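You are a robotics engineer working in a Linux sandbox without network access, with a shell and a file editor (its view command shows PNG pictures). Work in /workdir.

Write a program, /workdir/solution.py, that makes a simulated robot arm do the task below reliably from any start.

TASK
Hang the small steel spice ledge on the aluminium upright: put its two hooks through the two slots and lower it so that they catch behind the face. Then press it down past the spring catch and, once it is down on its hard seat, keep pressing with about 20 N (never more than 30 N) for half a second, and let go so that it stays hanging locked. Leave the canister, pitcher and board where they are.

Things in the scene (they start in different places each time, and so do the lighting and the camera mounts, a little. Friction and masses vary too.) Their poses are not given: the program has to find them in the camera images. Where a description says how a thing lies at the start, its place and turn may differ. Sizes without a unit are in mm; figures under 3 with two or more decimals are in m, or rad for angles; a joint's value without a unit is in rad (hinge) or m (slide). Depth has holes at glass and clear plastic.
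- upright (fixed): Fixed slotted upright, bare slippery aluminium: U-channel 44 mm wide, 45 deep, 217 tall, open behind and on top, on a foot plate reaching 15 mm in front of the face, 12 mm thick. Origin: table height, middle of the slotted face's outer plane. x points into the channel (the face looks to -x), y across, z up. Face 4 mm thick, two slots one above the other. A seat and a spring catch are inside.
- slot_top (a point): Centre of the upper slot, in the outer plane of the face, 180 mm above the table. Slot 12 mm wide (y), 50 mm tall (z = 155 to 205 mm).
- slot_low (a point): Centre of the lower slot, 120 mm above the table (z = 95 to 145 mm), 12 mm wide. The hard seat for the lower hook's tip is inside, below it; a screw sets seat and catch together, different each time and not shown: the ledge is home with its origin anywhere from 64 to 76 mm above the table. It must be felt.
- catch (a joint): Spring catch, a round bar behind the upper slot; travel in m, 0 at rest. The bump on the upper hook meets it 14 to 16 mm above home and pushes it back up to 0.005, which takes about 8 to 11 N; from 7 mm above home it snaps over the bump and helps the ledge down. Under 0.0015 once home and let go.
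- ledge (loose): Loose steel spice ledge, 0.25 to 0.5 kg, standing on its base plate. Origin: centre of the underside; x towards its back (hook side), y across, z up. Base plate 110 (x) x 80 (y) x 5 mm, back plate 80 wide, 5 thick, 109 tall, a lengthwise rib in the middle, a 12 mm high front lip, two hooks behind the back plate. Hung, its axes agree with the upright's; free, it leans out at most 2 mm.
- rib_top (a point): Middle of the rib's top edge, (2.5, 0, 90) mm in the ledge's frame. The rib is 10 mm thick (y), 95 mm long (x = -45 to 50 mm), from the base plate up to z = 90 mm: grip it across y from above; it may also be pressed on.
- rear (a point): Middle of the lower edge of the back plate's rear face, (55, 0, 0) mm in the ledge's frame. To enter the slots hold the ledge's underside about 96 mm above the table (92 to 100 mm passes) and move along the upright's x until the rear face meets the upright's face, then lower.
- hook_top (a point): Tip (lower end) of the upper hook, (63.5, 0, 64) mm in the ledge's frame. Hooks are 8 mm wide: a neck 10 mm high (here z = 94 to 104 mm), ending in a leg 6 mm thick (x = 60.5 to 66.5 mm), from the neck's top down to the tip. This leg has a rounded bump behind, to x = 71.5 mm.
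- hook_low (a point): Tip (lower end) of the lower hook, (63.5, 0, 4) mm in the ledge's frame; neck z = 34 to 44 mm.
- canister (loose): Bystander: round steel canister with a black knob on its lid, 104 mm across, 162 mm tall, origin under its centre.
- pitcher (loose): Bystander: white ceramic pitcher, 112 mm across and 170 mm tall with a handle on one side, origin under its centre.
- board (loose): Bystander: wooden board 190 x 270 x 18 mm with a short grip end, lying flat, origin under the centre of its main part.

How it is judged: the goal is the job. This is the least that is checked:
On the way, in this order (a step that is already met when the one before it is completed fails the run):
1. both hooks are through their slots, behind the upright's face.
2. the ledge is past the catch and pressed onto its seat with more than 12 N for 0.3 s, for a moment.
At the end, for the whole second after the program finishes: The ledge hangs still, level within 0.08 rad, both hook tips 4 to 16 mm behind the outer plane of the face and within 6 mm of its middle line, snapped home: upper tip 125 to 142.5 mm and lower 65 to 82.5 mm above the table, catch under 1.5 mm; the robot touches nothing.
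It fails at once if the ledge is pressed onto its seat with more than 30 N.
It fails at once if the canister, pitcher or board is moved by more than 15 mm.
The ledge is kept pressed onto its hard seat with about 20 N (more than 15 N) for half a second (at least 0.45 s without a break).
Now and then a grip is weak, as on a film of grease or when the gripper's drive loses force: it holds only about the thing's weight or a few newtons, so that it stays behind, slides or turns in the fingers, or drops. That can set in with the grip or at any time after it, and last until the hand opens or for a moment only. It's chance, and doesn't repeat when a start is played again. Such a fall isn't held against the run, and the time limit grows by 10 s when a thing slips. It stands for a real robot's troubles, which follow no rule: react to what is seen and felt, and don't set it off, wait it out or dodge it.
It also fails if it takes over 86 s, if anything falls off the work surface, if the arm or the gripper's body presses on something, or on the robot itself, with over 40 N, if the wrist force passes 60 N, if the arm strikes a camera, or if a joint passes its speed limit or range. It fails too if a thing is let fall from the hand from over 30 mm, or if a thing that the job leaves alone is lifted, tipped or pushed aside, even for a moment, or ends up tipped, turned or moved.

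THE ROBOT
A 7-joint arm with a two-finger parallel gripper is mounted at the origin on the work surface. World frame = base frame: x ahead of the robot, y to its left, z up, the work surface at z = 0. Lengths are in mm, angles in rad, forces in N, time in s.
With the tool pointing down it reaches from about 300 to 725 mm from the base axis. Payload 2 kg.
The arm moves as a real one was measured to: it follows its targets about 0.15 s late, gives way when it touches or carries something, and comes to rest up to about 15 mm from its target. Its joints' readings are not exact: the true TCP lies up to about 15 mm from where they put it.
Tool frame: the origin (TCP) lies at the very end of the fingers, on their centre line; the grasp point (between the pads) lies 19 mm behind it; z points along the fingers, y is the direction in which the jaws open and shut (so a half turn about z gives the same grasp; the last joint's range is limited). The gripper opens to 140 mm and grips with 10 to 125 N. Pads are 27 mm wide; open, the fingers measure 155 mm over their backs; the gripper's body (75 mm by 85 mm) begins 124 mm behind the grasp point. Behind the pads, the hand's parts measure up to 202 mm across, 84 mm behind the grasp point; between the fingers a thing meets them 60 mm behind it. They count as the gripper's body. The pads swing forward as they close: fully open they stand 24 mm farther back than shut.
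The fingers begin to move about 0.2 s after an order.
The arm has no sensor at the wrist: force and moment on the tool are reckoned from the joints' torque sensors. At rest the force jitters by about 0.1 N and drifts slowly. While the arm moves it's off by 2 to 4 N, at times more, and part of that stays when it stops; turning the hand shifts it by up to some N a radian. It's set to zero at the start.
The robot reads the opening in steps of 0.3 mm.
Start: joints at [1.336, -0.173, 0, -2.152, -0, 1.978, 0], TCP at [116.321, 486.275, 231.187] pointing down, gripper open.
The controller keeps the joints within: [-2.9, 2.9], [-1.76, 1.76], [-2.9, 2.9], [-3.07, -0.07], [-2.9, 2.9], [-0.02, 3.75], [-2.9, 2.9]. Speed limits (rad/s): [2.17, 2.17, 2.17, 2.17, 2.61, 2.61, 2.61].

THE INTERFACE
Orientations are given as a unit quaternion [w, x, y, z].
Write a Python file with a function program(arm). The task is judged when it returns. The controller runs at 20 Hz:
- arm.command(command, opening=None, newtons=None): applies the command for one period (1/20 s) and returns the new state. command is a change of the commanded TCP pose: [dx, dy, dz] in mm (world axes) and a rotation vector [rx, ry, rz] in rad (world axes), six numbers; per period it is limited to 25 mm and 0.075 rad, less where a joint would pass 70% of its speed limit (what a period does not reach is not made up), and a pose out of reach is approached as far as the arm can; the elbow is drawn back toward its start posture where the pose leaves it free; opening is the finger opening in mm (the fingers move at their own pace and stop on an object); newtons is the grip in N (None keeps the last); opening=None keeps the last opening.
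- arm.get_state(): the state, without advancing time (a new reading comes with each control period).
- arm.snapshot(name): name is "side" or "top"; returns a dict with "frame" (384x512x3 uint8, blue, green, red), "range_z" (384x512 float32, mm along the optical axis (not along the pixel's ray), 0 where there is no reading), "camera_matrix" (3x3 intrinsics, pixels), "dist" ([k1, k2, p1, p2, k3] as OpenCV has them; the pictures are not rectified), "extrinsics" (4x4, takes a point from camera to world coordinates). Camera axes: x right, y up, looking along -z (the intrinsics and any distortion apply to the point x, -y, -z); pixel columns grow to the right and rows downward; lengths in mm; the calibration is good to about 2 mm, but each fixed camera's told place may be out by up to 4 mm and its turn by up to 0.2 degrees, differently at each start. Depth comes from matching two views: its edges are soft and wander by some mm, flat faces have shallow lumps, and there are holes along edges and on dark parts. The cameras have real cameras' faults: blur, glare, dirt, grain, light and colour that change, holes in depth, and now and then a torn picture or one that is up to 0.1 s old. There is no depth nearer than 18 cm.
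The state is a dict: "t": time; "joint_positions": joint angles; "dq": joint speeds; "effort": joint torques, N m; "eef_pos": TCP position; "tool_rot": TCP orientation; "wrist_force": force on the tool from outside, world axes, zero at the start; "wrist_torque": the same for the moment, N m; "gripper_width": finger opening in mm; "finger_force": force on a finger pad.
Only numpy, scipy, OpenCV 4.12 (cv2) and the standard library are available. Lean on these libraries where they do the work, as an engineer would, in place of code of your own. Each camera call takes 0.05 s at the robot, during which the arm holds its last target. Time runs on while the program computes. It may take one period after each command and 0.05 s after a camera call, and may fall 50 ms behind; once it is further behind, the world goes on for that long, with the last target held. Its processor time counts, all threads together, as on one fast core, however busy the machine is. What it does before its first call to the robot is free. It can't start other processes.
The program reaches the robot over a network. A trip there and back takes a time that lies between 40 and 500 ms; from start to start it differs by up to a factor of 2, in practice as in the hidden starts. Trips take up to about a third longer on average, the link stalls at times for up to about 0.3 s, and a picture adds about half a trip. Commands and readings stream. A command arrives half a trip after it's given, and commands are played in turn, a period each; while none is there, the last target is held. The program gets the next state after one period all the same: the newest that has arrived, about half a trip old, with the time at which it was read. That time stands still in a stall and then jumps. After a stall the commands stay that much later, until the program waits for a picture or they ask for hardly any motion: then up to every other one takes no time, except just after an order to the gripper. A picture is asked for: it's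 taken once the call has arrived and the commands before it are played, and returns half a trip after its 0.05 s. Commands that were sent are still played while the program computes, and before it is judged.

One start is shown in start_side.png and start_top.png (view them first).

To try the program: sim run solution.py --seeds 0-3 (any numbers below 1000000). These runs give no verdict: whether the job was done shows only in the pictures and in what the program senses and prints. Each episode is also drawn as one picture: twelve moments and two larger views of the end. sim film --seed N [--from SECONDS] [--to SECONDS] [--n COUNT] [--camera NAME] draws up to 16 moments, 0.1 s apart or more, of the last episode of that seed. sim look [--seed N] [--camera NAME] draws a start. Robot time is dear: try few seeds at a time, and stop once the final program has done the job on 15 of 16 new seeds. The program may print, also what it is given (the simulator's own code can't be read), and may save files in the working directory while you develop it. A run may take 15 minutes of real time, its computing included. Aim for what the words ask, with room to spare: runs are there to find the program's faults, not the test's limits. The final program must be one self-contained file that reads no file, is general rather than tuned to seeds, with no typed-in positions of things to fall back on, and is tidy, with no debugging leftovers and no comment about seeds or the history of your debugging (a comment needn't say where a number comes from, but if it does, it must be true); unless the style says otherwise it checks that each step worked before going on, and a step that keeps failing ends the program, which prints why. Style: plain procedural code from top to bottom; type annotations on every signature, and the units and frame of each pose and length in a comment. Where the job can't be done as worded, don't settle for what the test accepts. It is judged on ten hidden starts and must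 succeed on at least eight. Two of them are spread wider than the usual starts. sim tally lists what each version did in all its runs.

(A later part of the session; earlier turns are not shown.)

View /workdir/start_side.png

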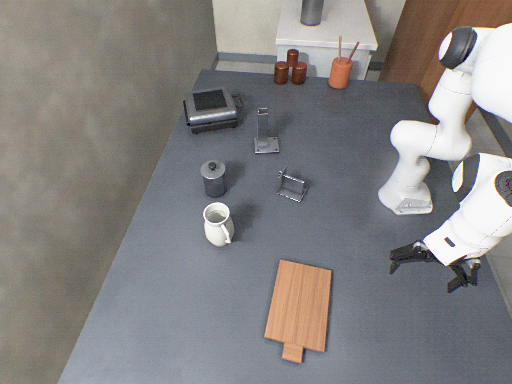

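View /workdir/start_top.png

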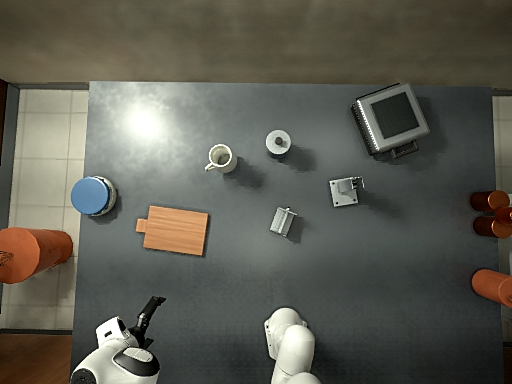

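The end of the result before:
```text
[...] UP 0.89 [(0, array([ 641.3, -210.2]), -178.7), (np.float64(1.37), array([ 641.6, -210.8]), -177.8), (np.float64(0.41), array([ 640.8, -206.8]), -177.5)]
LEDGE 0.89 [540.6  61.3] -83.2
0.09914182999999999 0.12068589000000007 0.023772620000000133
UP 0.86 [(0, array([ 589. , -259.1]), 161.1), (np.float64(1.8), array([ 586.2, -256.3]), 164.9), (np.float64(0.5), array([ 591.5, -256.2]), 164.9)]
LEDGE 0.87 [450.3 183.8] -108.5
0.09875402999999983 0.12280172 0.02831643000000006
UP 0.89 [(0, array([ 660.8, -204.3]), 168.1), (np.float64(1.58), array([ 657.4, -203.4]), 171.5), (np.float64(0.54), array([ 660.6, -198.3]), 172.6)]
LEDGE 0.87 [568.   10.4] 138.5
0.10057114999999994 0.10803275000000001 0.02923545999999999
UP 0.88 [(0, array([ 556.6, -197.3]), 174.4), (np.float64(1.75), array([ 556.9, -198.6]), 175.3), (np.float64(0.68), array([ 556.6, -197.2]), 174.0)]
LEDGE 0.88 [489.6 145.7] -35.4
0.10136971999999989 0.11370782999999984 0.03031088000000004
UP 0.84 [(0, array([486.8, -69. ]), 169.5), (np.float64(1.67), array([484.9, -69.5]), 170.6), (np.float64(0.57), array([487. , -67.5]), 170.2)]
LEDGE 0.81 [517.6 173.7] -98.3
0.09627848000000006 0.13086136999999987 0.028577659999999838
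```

```bash
cd /workdir; cat > e1.py <<'E'
import pickle
LOG=[]
def tcp(s):
    T=pose(s['eef_pos']);T[:3,:3]=Rotation.from_quat(s['tool_rot'],scalar_first=True).as_matrix();return T
def diff(A,B): return np.r_[A[:3,3]-B[:3,3],Rotation.from_matrix(A[:3,:3]@B[:3,:3].T).as_rotvec()]
def program(arm):
    C=tcp(arm.get_state());tag=['']
    def step(d,o=None,n=None):
        d=np.array(d,float);C[:3,3]+=d[:3];C[:3,:3]=Rotation.from_rotvec(d[3:]).as_matrix()@C[:3,:3]
        s=arm.command(d,o,n);LOG.append((tag[0],C.copy(),s));return s
    def wait(n,o=None,f=None):
        for _ in range(n):s=step(np.zeros(6),o,f)
        print(tag[0],round(s['t'],2),diff(tcp(s),C)[:3].round(1),diff(tcp(s),C)[3:].round(3),s['wrist_force'].round(1),s['wrist_torque'].round(2),s['gripper_width'],s['finger_force'])
    def move(G,T):
        d=diff(G,C);u=np.linspace(0,1,int(T*20)+1);u=u*u*(3-2*u)
        for k in np.diff(u):step(d*k)
    def look(): return [[arm.snapshot(c) for _ in range(3)] for c in('top','side')]
    S0=look();vs=[make_view(x) for x in S0];U=find_upright(vs);L=find_ledge(vs)
    G=pose([12,0,40],np.pi,0,np.pi)
    step(np.zeros(6),70,60)
    tag[0]='up';move(pose([0,0,60])@C,.6);move(pose([0,0,250])@L@G,3);wait(20)
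    tag[0]='down';move(pose([0,0,110])@L@G,1.5);wait(10);wait(20)
    for ax in range(3):
        tag[0]='ramp%d'%ax
        for sg in(1,-1,-1,1):
            for _ in range(30):step(np.eye(6)[ax]*.5*sg)
        wait(10)
    tag[0]='servo';Gl=pose([0,0,110])@L@G
    for _ in range(50):step(diff(Gl,tcp(arm.get_state()))*.08)
    wait(1);print(diff(Gl,tcp(arm.get_state())))
    S1=look();s1=arm.get_state()
    tag[0]='desc';move(pose([0,0,-110])@C,2);wait(10)
    for _ in range(30):step(diff(L@G,tcp(arm.get_state()))*.08)
    tag[0]='close';wait(10,0,60);wait(10);wait(10);sg=arm.get_state()
    tag[0]='lift';move(pose([0,0,96])@C,1.5);wait(15)
    tag[0]='carry';F=U[0]@pose([-100,0,96])@G;move(pose([0,130,0])@F,3);move(F,2);wait(15)
    for _ in range(50):step(diff(F,tcp(arm.get_state()))*.08)
    wait(1);S2=look();s2=arm.get_state()
    for ax in range(3):
        tag[0]='Ramp%d'%ax
        for sg in(1,-1,1,-1):
            for _ in range(50):step(np.eye(6)[ax]*.3*sg)
        wait(10)
    pickle.dump(dict(LOG=LOG,S0=S0,S1=S1,S2=S2,s1=s1,s2=s2,sg=sg,U=U,L=L),open('data/e1.pkl','wb'))
E
cat p1.py e1.py > t.py; sim run t.py --seeds 0
cat > pl.py <<'E'
import numpy as np,cv2
def plot(t,panels,tags=None,name='a.png',W=1900,H=260):
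    out=[];X=lambda x:(60+(x-t[0])/(t[-1]-t[0])*(W-70))
    for title,Y in panels:
        Y=np.array(Y).reshape(len(t),-1);im=np.full((H,W,3),255,np.uint8);lo,hi=Y.min(),Y.max()+1e-6;f=lambda y:H-15-(y-lo)/(hi-lo)*(H-35)
        st=10**np.floor(np.log10((hi-lo)/3));st*=[k for k in(1,2,5,10) if (hi-lo)/st/k<11][0]
        for y in np.arange(np.ceil(lo/st)*st,hi,st):cv2.line(im,(55,int(f(y))),(W,int(f(y))),(220,)*3);cv2.putText(im,'%.4g'%round(y,5),(2,int(f(y))+4),0,.4,(0,0,0))
        for x in np.arange(np.ceil(t[0]),t[-1]):cv2.line(im,(int(X(x)),0),(int(X(x)),H),(230,)*3);cv2.putText(im,'%d'%x,(int(X(x)),H-2),0,.35,(0,0,0))
        if tags is not None:
            for i in range(len(t)):
                if i==0 or tags[i]!=tags[i-1]:cv2.line(im,(int(X(t[i])),0),(int(X(t[i])),H),(120,)*3);cv2.putText(im,tags[i],(int(X(t[i]))+2,28),0,.4,(0,0,0))
        for k in range(Y.shape[1]):cv2.polylines(im,[np.c_[X(t),f(Y[:,k])].astype(np.int32)],False,[(0,0,220),(0,150,0),(220,0,0),(150,150,255),(120,220,120),(255,180,120)][k],1,cv2.LINE_AA)
        cv2.putText(im,title,(70,12),0,.5,(0,0,0));out.append(im)
    cv2.imwrite(name,np.vstack(out))
E
cat > v6.py <<'E'
from t import *
from pl import plot
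d=pickle.load(open('data/e1.pkl','rb'));G=d['LOG'];t=np.array([s['t'] for _,_,s in G]);E=np.array([diff(tcp(s),C) for _,C,s in G]);P=np.array([s['eef_pos'] for _,_,s in G])
plot(t,[('err',E[:,:3].clip(-20,20)),('rot',E[:,3:].clip(-.06,.06)),('vel',np.gradient(P,axis=0).clip(-1,1)),('F',[s['wrist_force'] for _,_,s in G]),('M',[s['wrist_torque'] for _,_,s in G]),('w',[[s['gripper_width'],s['finger_force']] for _,_,s in G])],[g[0] for g in G])
E
python3 v6.py
```

View /workdir/a.png

```text
seed 0: ran (82.28 s, 0.3 s of it while the program computed)
  peaks (forces smoothed over 0.04 s; joint_speed as a share of its limit): {'wrist_N': 12.32, 'joint_speed': 0.22}
  printed:
    UP 0.84 [(0, array([ 581.9, -257.5]), 162.2), (np.float64(1.59), array([ 584.2, -255.8]), 162.8), (np.float64(0.58), array([ 578. , -256.8]), 162.5)]
    LEDGE 0.79 [537.4  75.1] -109.0
    up 5.92 [-2.  -1.9 -0.8] [-0.011 -0.008 -0.01 ] [-0.6 -0.1 -0.7] [-0.1   0.14  0.03] 69.938 0.0
    down 7.92 [-4.9 -3.4  0.5] [-0.019  0.016 -0.009] [ 1.1  0.6 -0.6] [ 0.05 -0.22 -0.05] 69.938 0.0
    down 8.93 [-4.9 -3.3  0.5] [-0.019  0.016 -0.009] [ 1.1  0.5 -0.5] [ 0.05 -0.21 -0.06] 69.938 0.0
    ramp0 15.43 [-7.  -2.9  0.6] [-0.015  0.009 -0.006] [-0.5 -0.3 -0.3] [-0.09  0.09  0.03] 69.938 0.0
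    ramp1 21.93 [-4.7 -4.9  0.7] [-0.013  0.008  0.009] [ 0.2  0.7 -0.4] [ 0.05 -0.05 -0.04] 69.938 0.0
    ramp2 28.42 [ 3.  -3.9 -4.4] [-0.011 -0.002  0.01 ] [-1.2  0.  -0.2] [-0.08  0.17  0.04] 69.938 0.0
    servo 30.98 [ 7.3 -1.7 -3. ] [-0.004 -0.009  0.015] [ 0.2 -0.1 -0.1] [-0.08 -0.06 -0.02] 69.938 0.0
    [ 1.08229150e+00 -9.62634477e-01 -6.95187463e-01 -3.20822931e-03
     -3.64416694e-03  7.46920812e-04]
    desc 34.78 [-4.9 -3.4  1.7] [-0.007  0.017  0.014] [ 0.4 -0.2  0.5] [-0.07 -0.05  0.  ] 69.938 0.0
    close 36.77 [-6.9 -1.7  2.4] [0.001 0.011 0.008] [ 0.6 -1.2  1.2] [-0.2  -0.12  0.01] 26.877 0.0
    close 37.28 [-4.7 -1.   3.2] [0.001 0.007 0.008] [-0.8 -0.4  2.6] [-0.28  0.18  0.  ] 8.959 60.06870925426483
    close 37.78 [-4.7 -1.   3.2] [0.001 0.007 0.008] [-0.7 -0.6  2.6] [-0.29  0.18  0.01] 8.959 60.070070028305054
    lift 40.03 [ 3.9  0.2 -7.5] [ 0.003 -0.008  0.009] [ 0.2  1.5 -3.7] [ 0.12  0.04 -0.05] 8.959 59.53415930271149
    carry 45.77 [ 0.1  3.5 -4.2] [-0.004 -0.013 -0.015] [ 2.3 -5.4 -4.5] [-0.98 -0.18 -0.24] 8.959 59.49352562427521
    carry 48.33 [ 1.1  3.4 -4.3] [-0.    -0.009 -0.01 ] [ 2.4 -4.8 -4.3] [-0.9  -0.27 -0.22] 8.959 59.50025796890259
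    Ramp0 59.87 [ 5.5  2.1 -7.4] [ 0.007 -0.001 -0.004] [ 3.2 -3.7 -4.2] [-0.77 -0.44 -0.24] 8.959 59.504823088645935
    Ramp1 70.38 [-1.8  7.2 -6.6] [ 0.016  0.006 -0.004] [ 3.  -4.2 -4.1] [-0.88 -0.44 -0.24] 8.959 59.50487494468689
    Ramp2 80.88 [-0.8  6.6 -3.5] [ 0.014  0.004 -0.004] [ 2.5 -4.3 -3.8] [-0.85 -0.35 -0.23] 8.959 59.49913501739502
seed 0 drawn, picture: /workdir/pics/film_9_0.png
1 run
```

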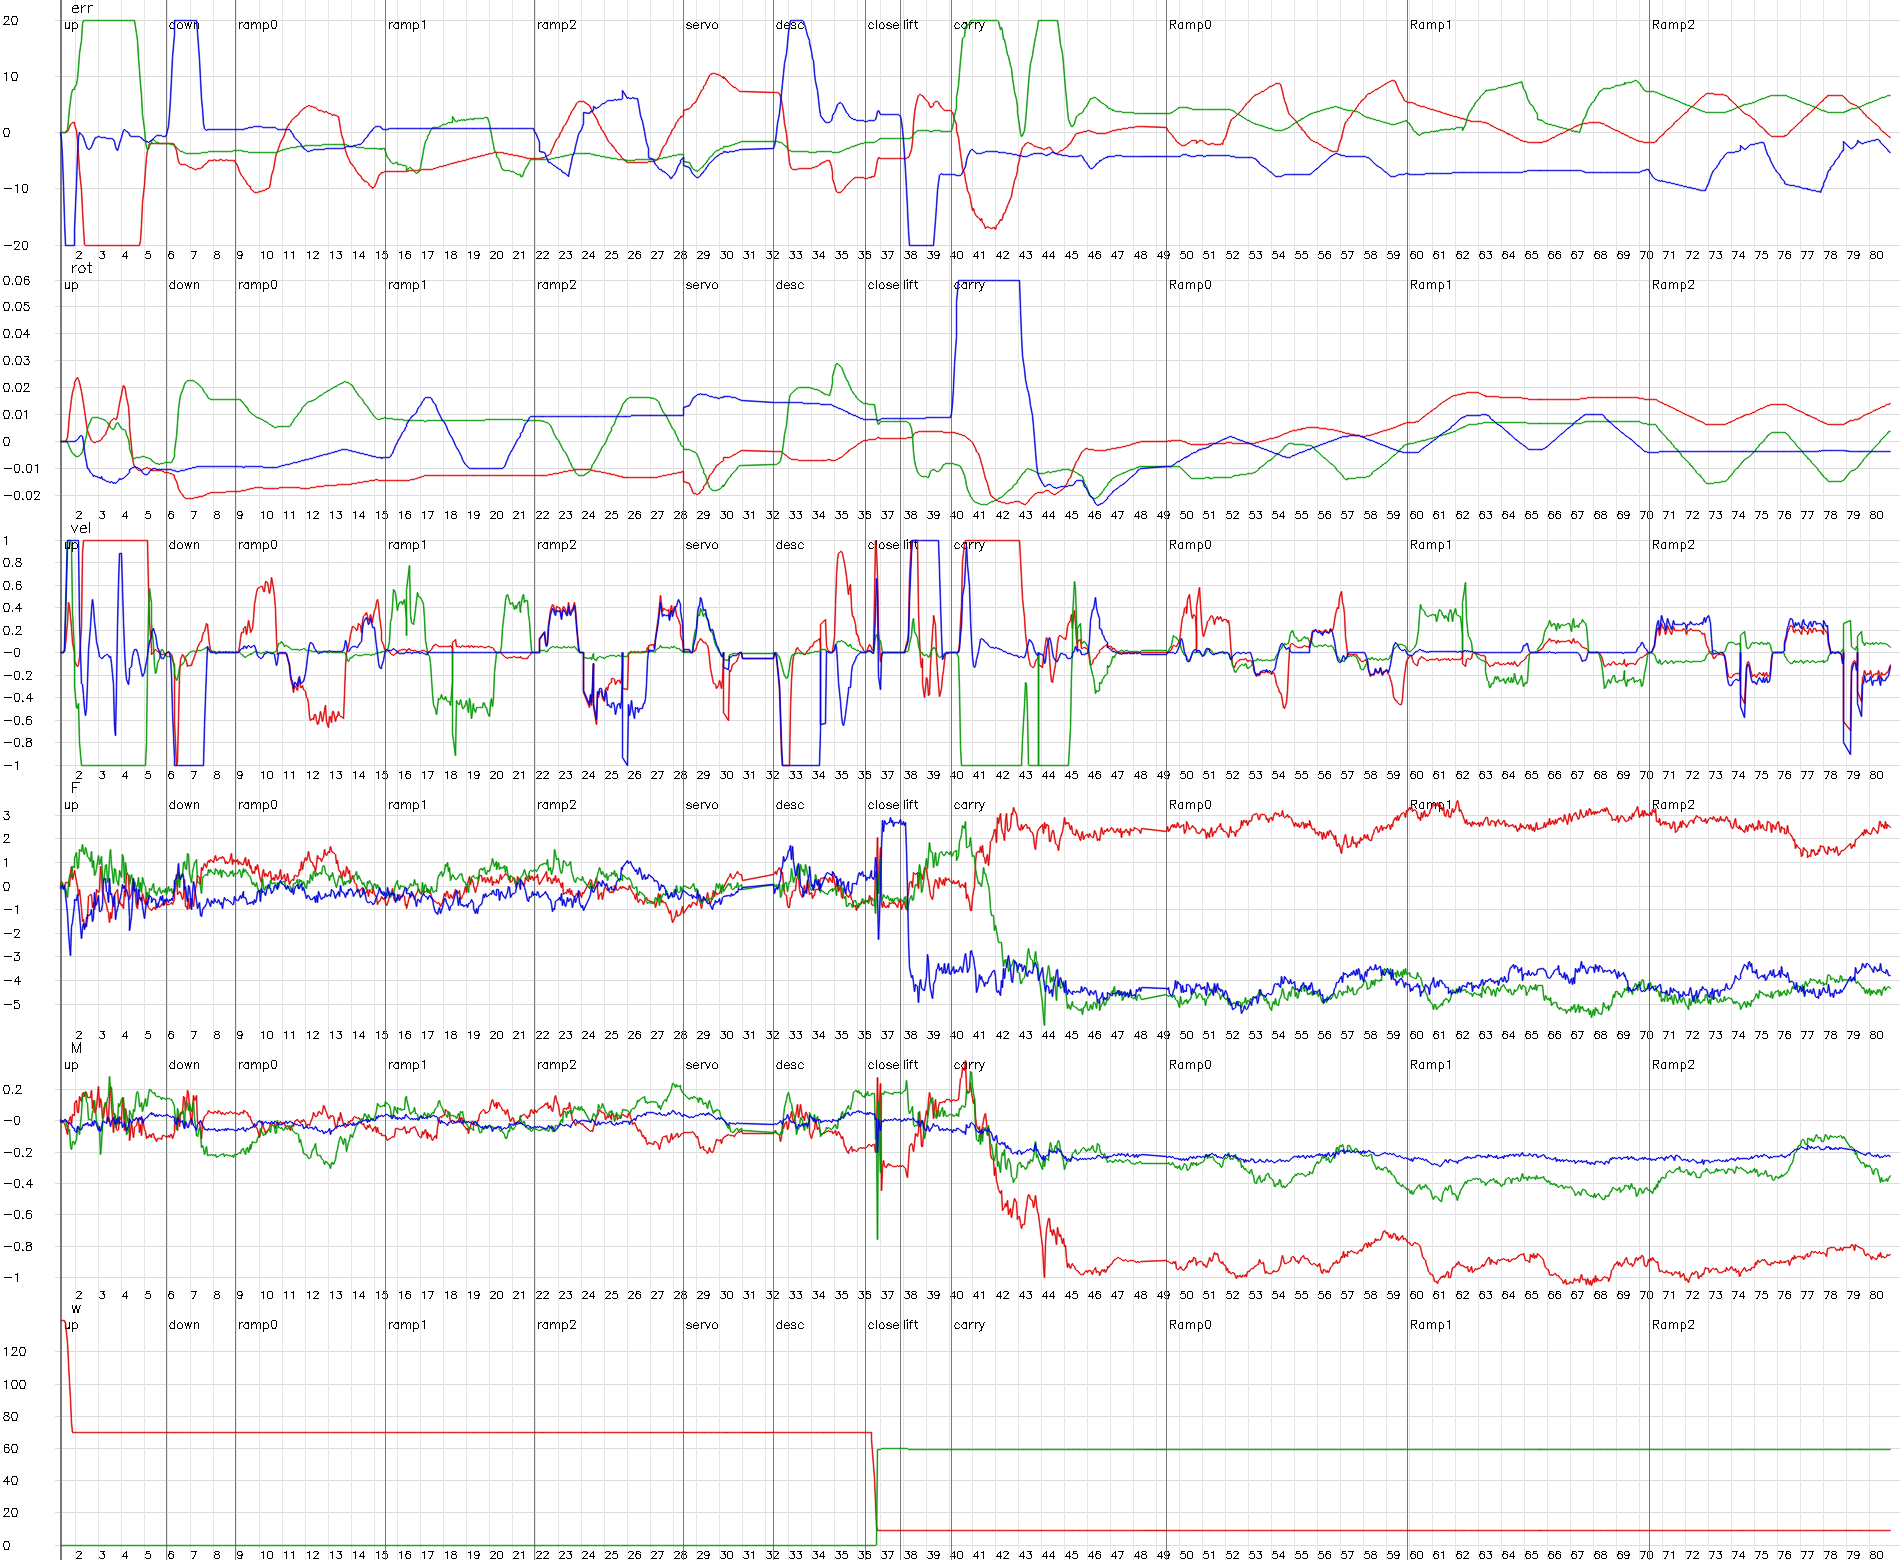

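```bash
cd /workdir; cat > v7.py <<'E'
from t import *
d=pickle.load(open('data/e1.pkl','rb'));H=np.linalg.inv(tcp(d['sg']))@d['L'];print(H.round(3))
rows=[]
for S,s in((d['S1'],d['s1']),(d['S2'],d['s2'])):
    T=tcp(s);row=[]
    for sh in S:
        v=make_view(sh);u0=project(v,T[None,:3,3])[0].astype(int)-40
        im=np.mean([x['frame'] for x in sh],0).astype(np.uint8);h=cv2.applyColorMap(np.clip(v['points'][...,2]/350*255+10,0,255).astype(np.uint8),cv2.COLORMAP_TURBO);h[v['depth']==0]=0
        for k,i in enumerate((im,h)):
            i=cv2.resize(i[u0[1]:u0[1]+80,u0[0]:u0[0]+80],None,fx=6,fy=6,interpolation=[2,0][k])
            for p in project(v,np.vstack([apply(T@H,corners(LEDGE[:3])),T[:3,3]])):cv2.circle(i,((p-u0+.5)*6).astype(int),2,(255,0,255),-1)
            row.append(i)
    rows.append(np.hstack(row))
cv2.imwrite('a.png',np.vstack(rows))
E
python3 v7.py
```

View /workdir/a.png

View /workdir/pics/film_9_0.png

```text
Traceback (most recent call last):
  File "/workdir/v7.py", line 2, in <module>
    d=pickle.load(open('data/e1.pkl','rb'));H=np.linalg.inv(tcp(d['sg']))@d['L'];print(H.round(3))
                                                            ~~~^^^^^^^^^
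  File "/workdir/t.py", line 239, in tcp
    T=pose(s['eef_pos']);T[:3,:3]=Rotation.from_quat(s['tool_rot'],scalar_first=True).as_matrix();return T
           ~^^^^^^^^^^^
TypeError: 'int' object is not subscriptable
```

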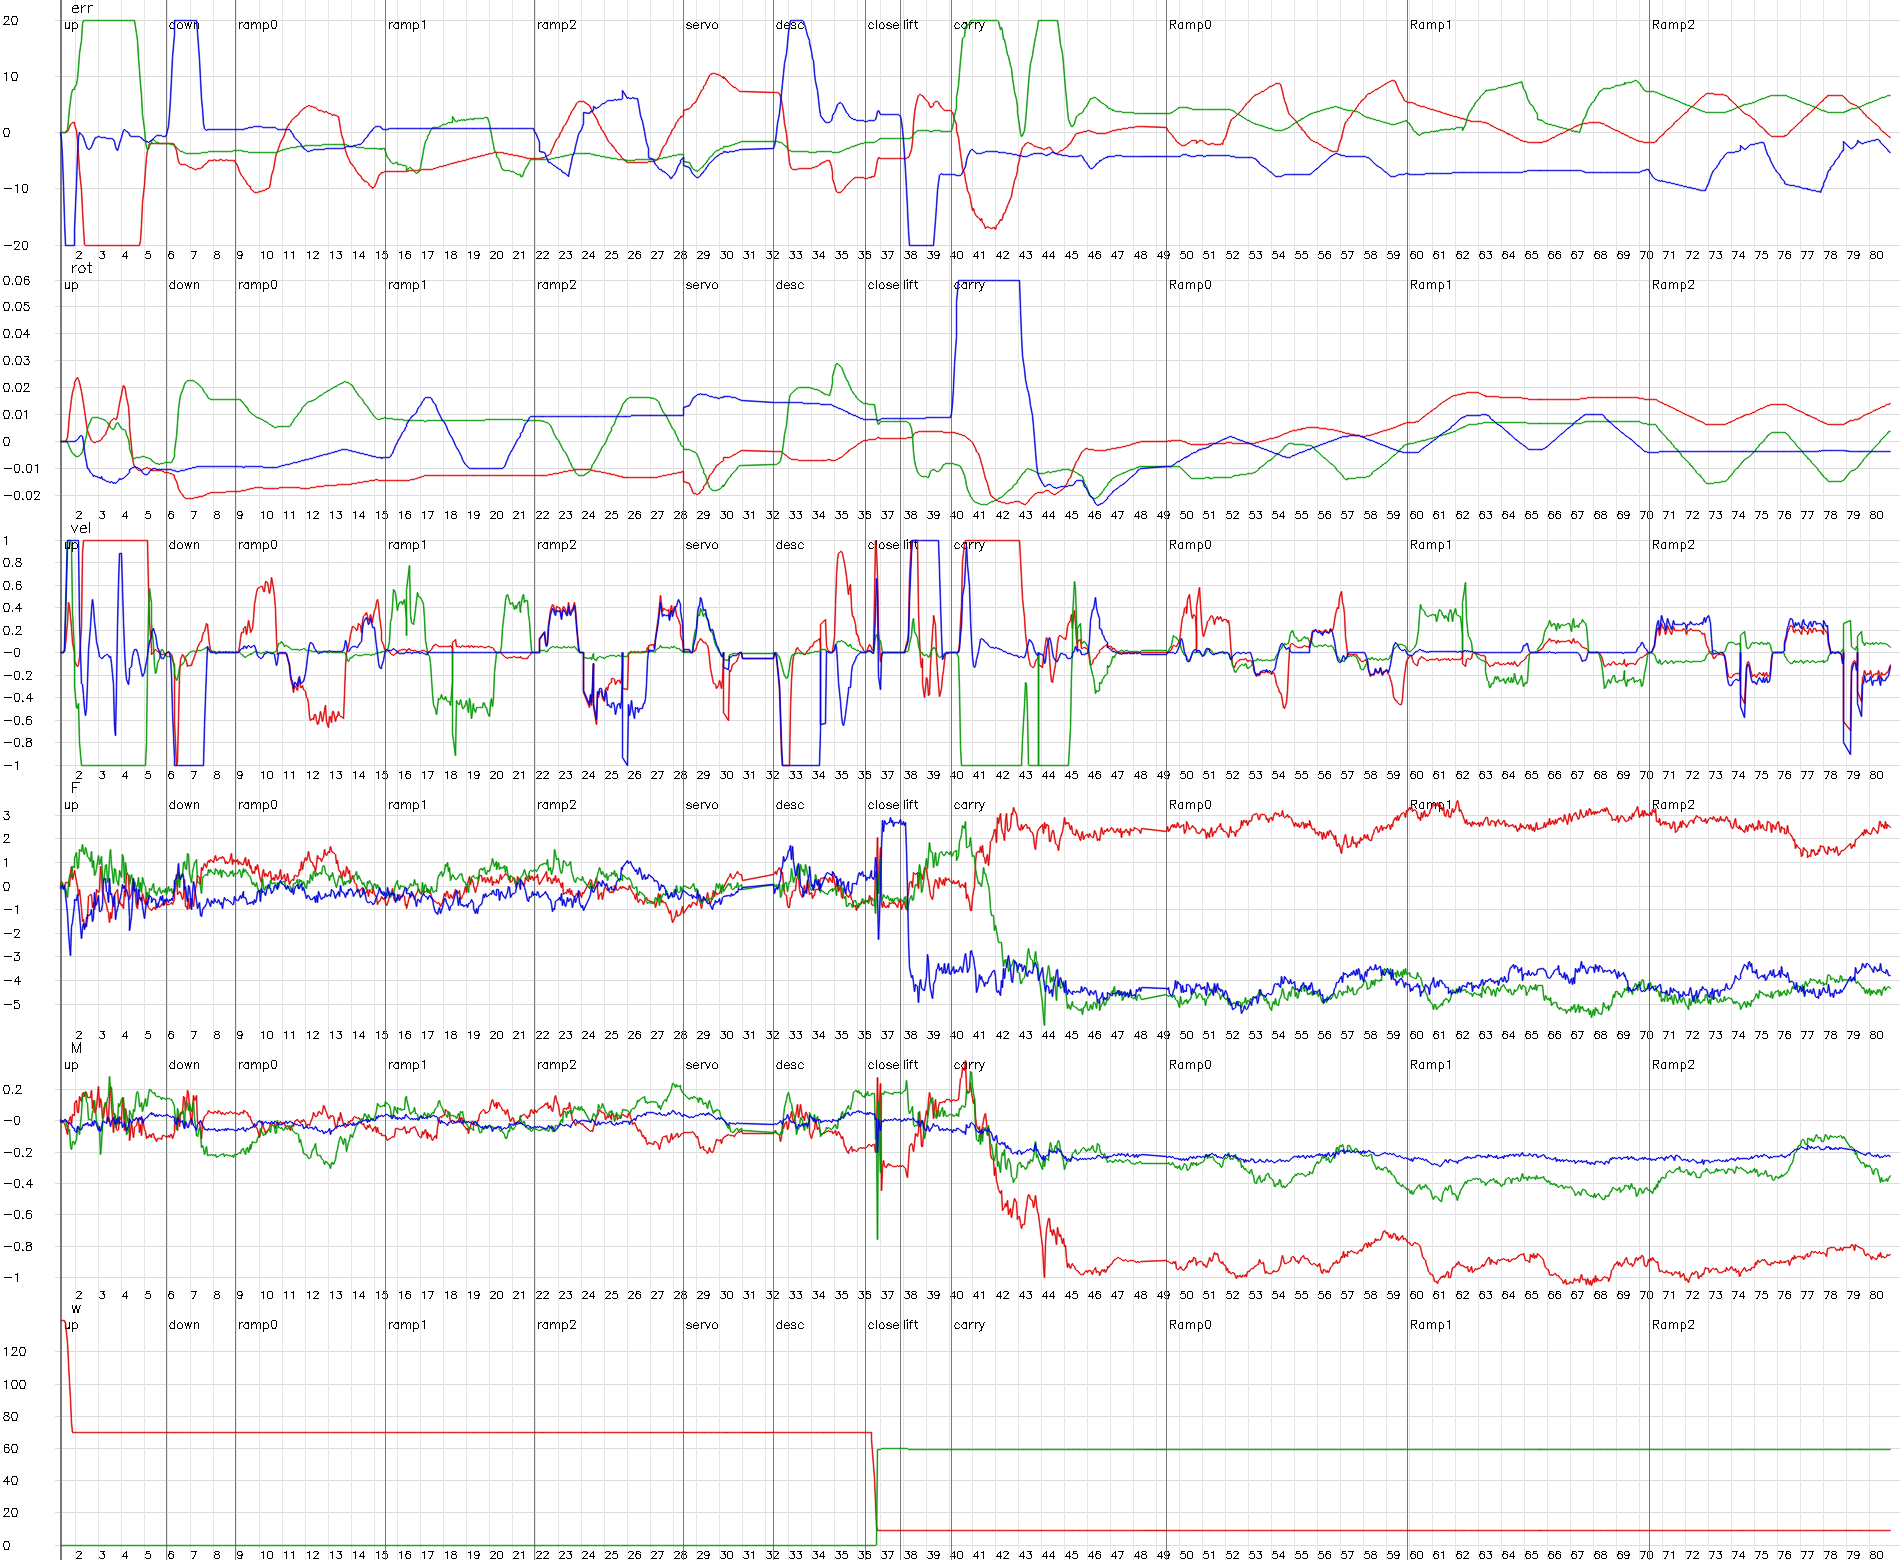

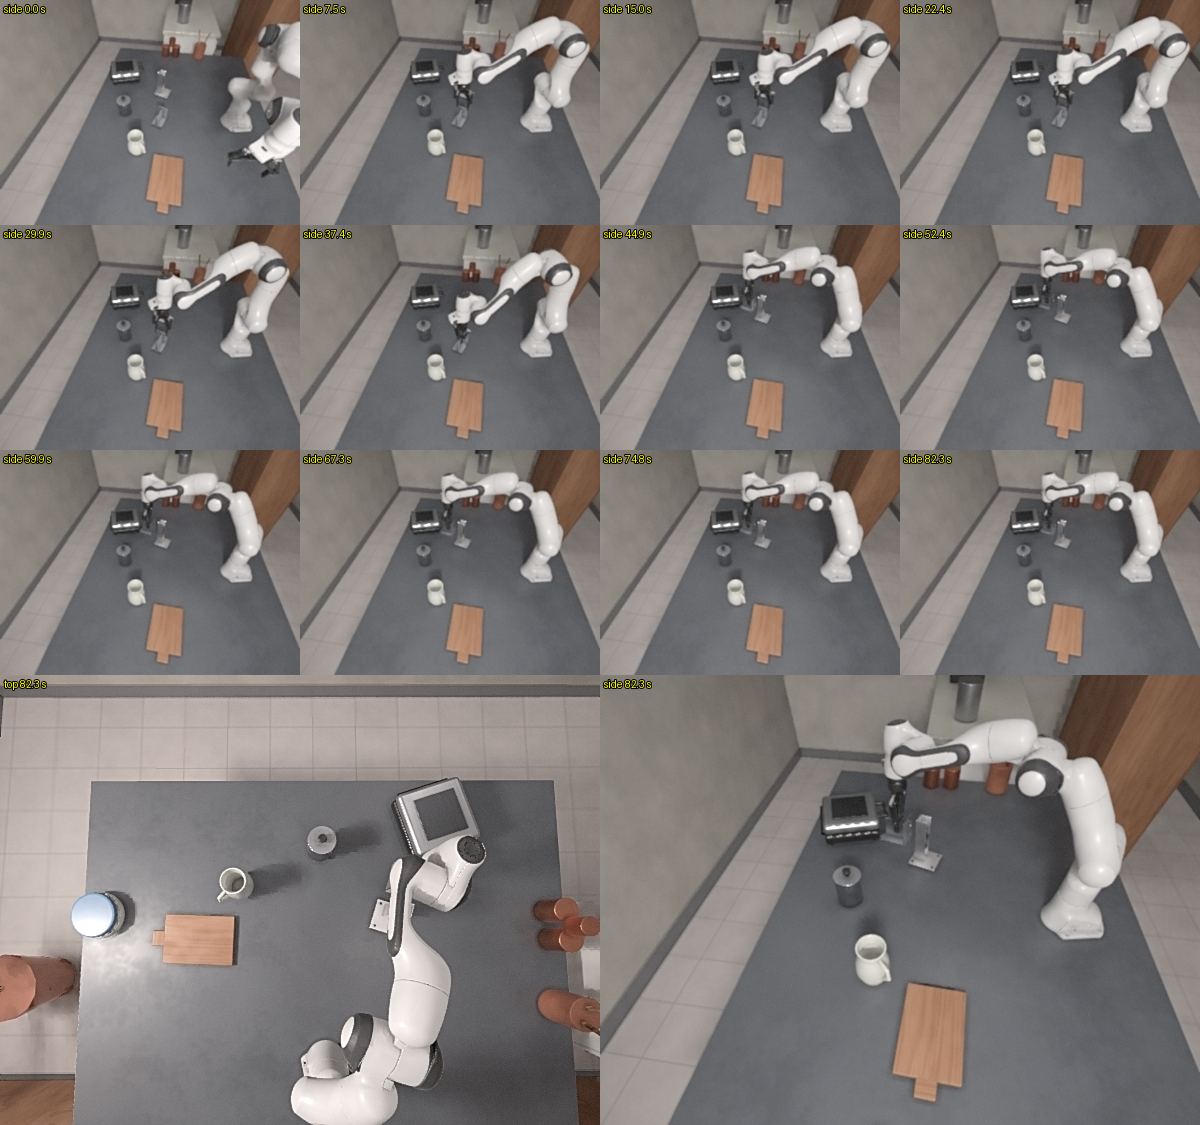

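```bash
cd /workdir; sed -i "s/tcp(d\['sg'\])/tcp([g[2] for g in d['LOG'] if g[0]=='close'][-1])/" v7.py; python3 v7.py; python3 -c "
import pickle;d=pickle.load(open('data/e1.pkl','rb'));print(d['s2'],d['s1'])"
```

View /workdir/a.png

```text
[[-1.0000e+00  2.0000e-03  7.0000e-03  9.5220e+00]
 [ 2.0000e-03  1.0000e+00  7.0000e-03 -2.1770e+00]
 [-7.0000e-03  7.0000e-03 -1.0000e+00  4.1027e+01]
 [ 0.0000e+00  0.0000e+00  0.0000e+00  1.0000e+00]]
{'t': 49.3833, 'joint_positions': array([-0.37092795,  0.61613519, -0.0399693 , -1.31042536,  0.0252796 ,
        1.92354792, -0.11479002]), 'dq': array([-2.13921911e-04,  6.66304481e-04, -5.56470387e-04,  6.84852161e-04,
       -1.10863233e-04, -3.64347369e-05, -8.49724660e-04]), 'effort': array([  1.22950112, -52.24049832,   2.9150077 ,  25.75733914,
         0.5995999 ,   1.2182182 ,  -0.35846478]), 'eef_pos': array([ 668.5677619 , -282.20411055,  135.9132784 ]), 'tool_rot': array([-6.23463753e-04,  9.88951969e-01, -1.48230572e-01, -1.14561547e-03]), 'wrist_force': array([ 2.40194467, -4.47360884, -4.33281708]), 'wrist_torque': array([-0.89518899, -0.28042893, -0.23050467]), 'finger_force': 59.498974084854126, 'gripper_width': 8.959} {'t': 32.275, 'joint_positions': array([ 1.17357769e-01,  7.91926309e-03,  1.64178445e-03, -2.15694856e+00,
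        4.34424892e-03,  2.16140395e+00, -1.12106979e+00]), 'dq': array([-7.09060119e-04, -4.75571506e-04, -6.92522396e-05,  8.10146927e-04,
        1.60840205e-04, -2.39807591e-04,  6.54894045e-07]), 'effort': array([  0.77600134, -32.80150805,   0.61339203,  22.74913887,
         1.18015181,   1.61847357,   0.3229554 ]), 'eef_pos': array([532.25535086,  64.70184433, 150.5951182 ]), 'tool_rot': array([-2.41818177e-03,  8.14559828e-01,  5.80074147e-01, -6.50338017e-04]), 'wrist_force': array([ 0.43007961,  0.02923194, -0.15939325]), 'wrist_torque': array([-0.08407596, -0.06593623, -0.02923389]), 'finger_force': 0.0, 'gripper_width': 69.938}
```

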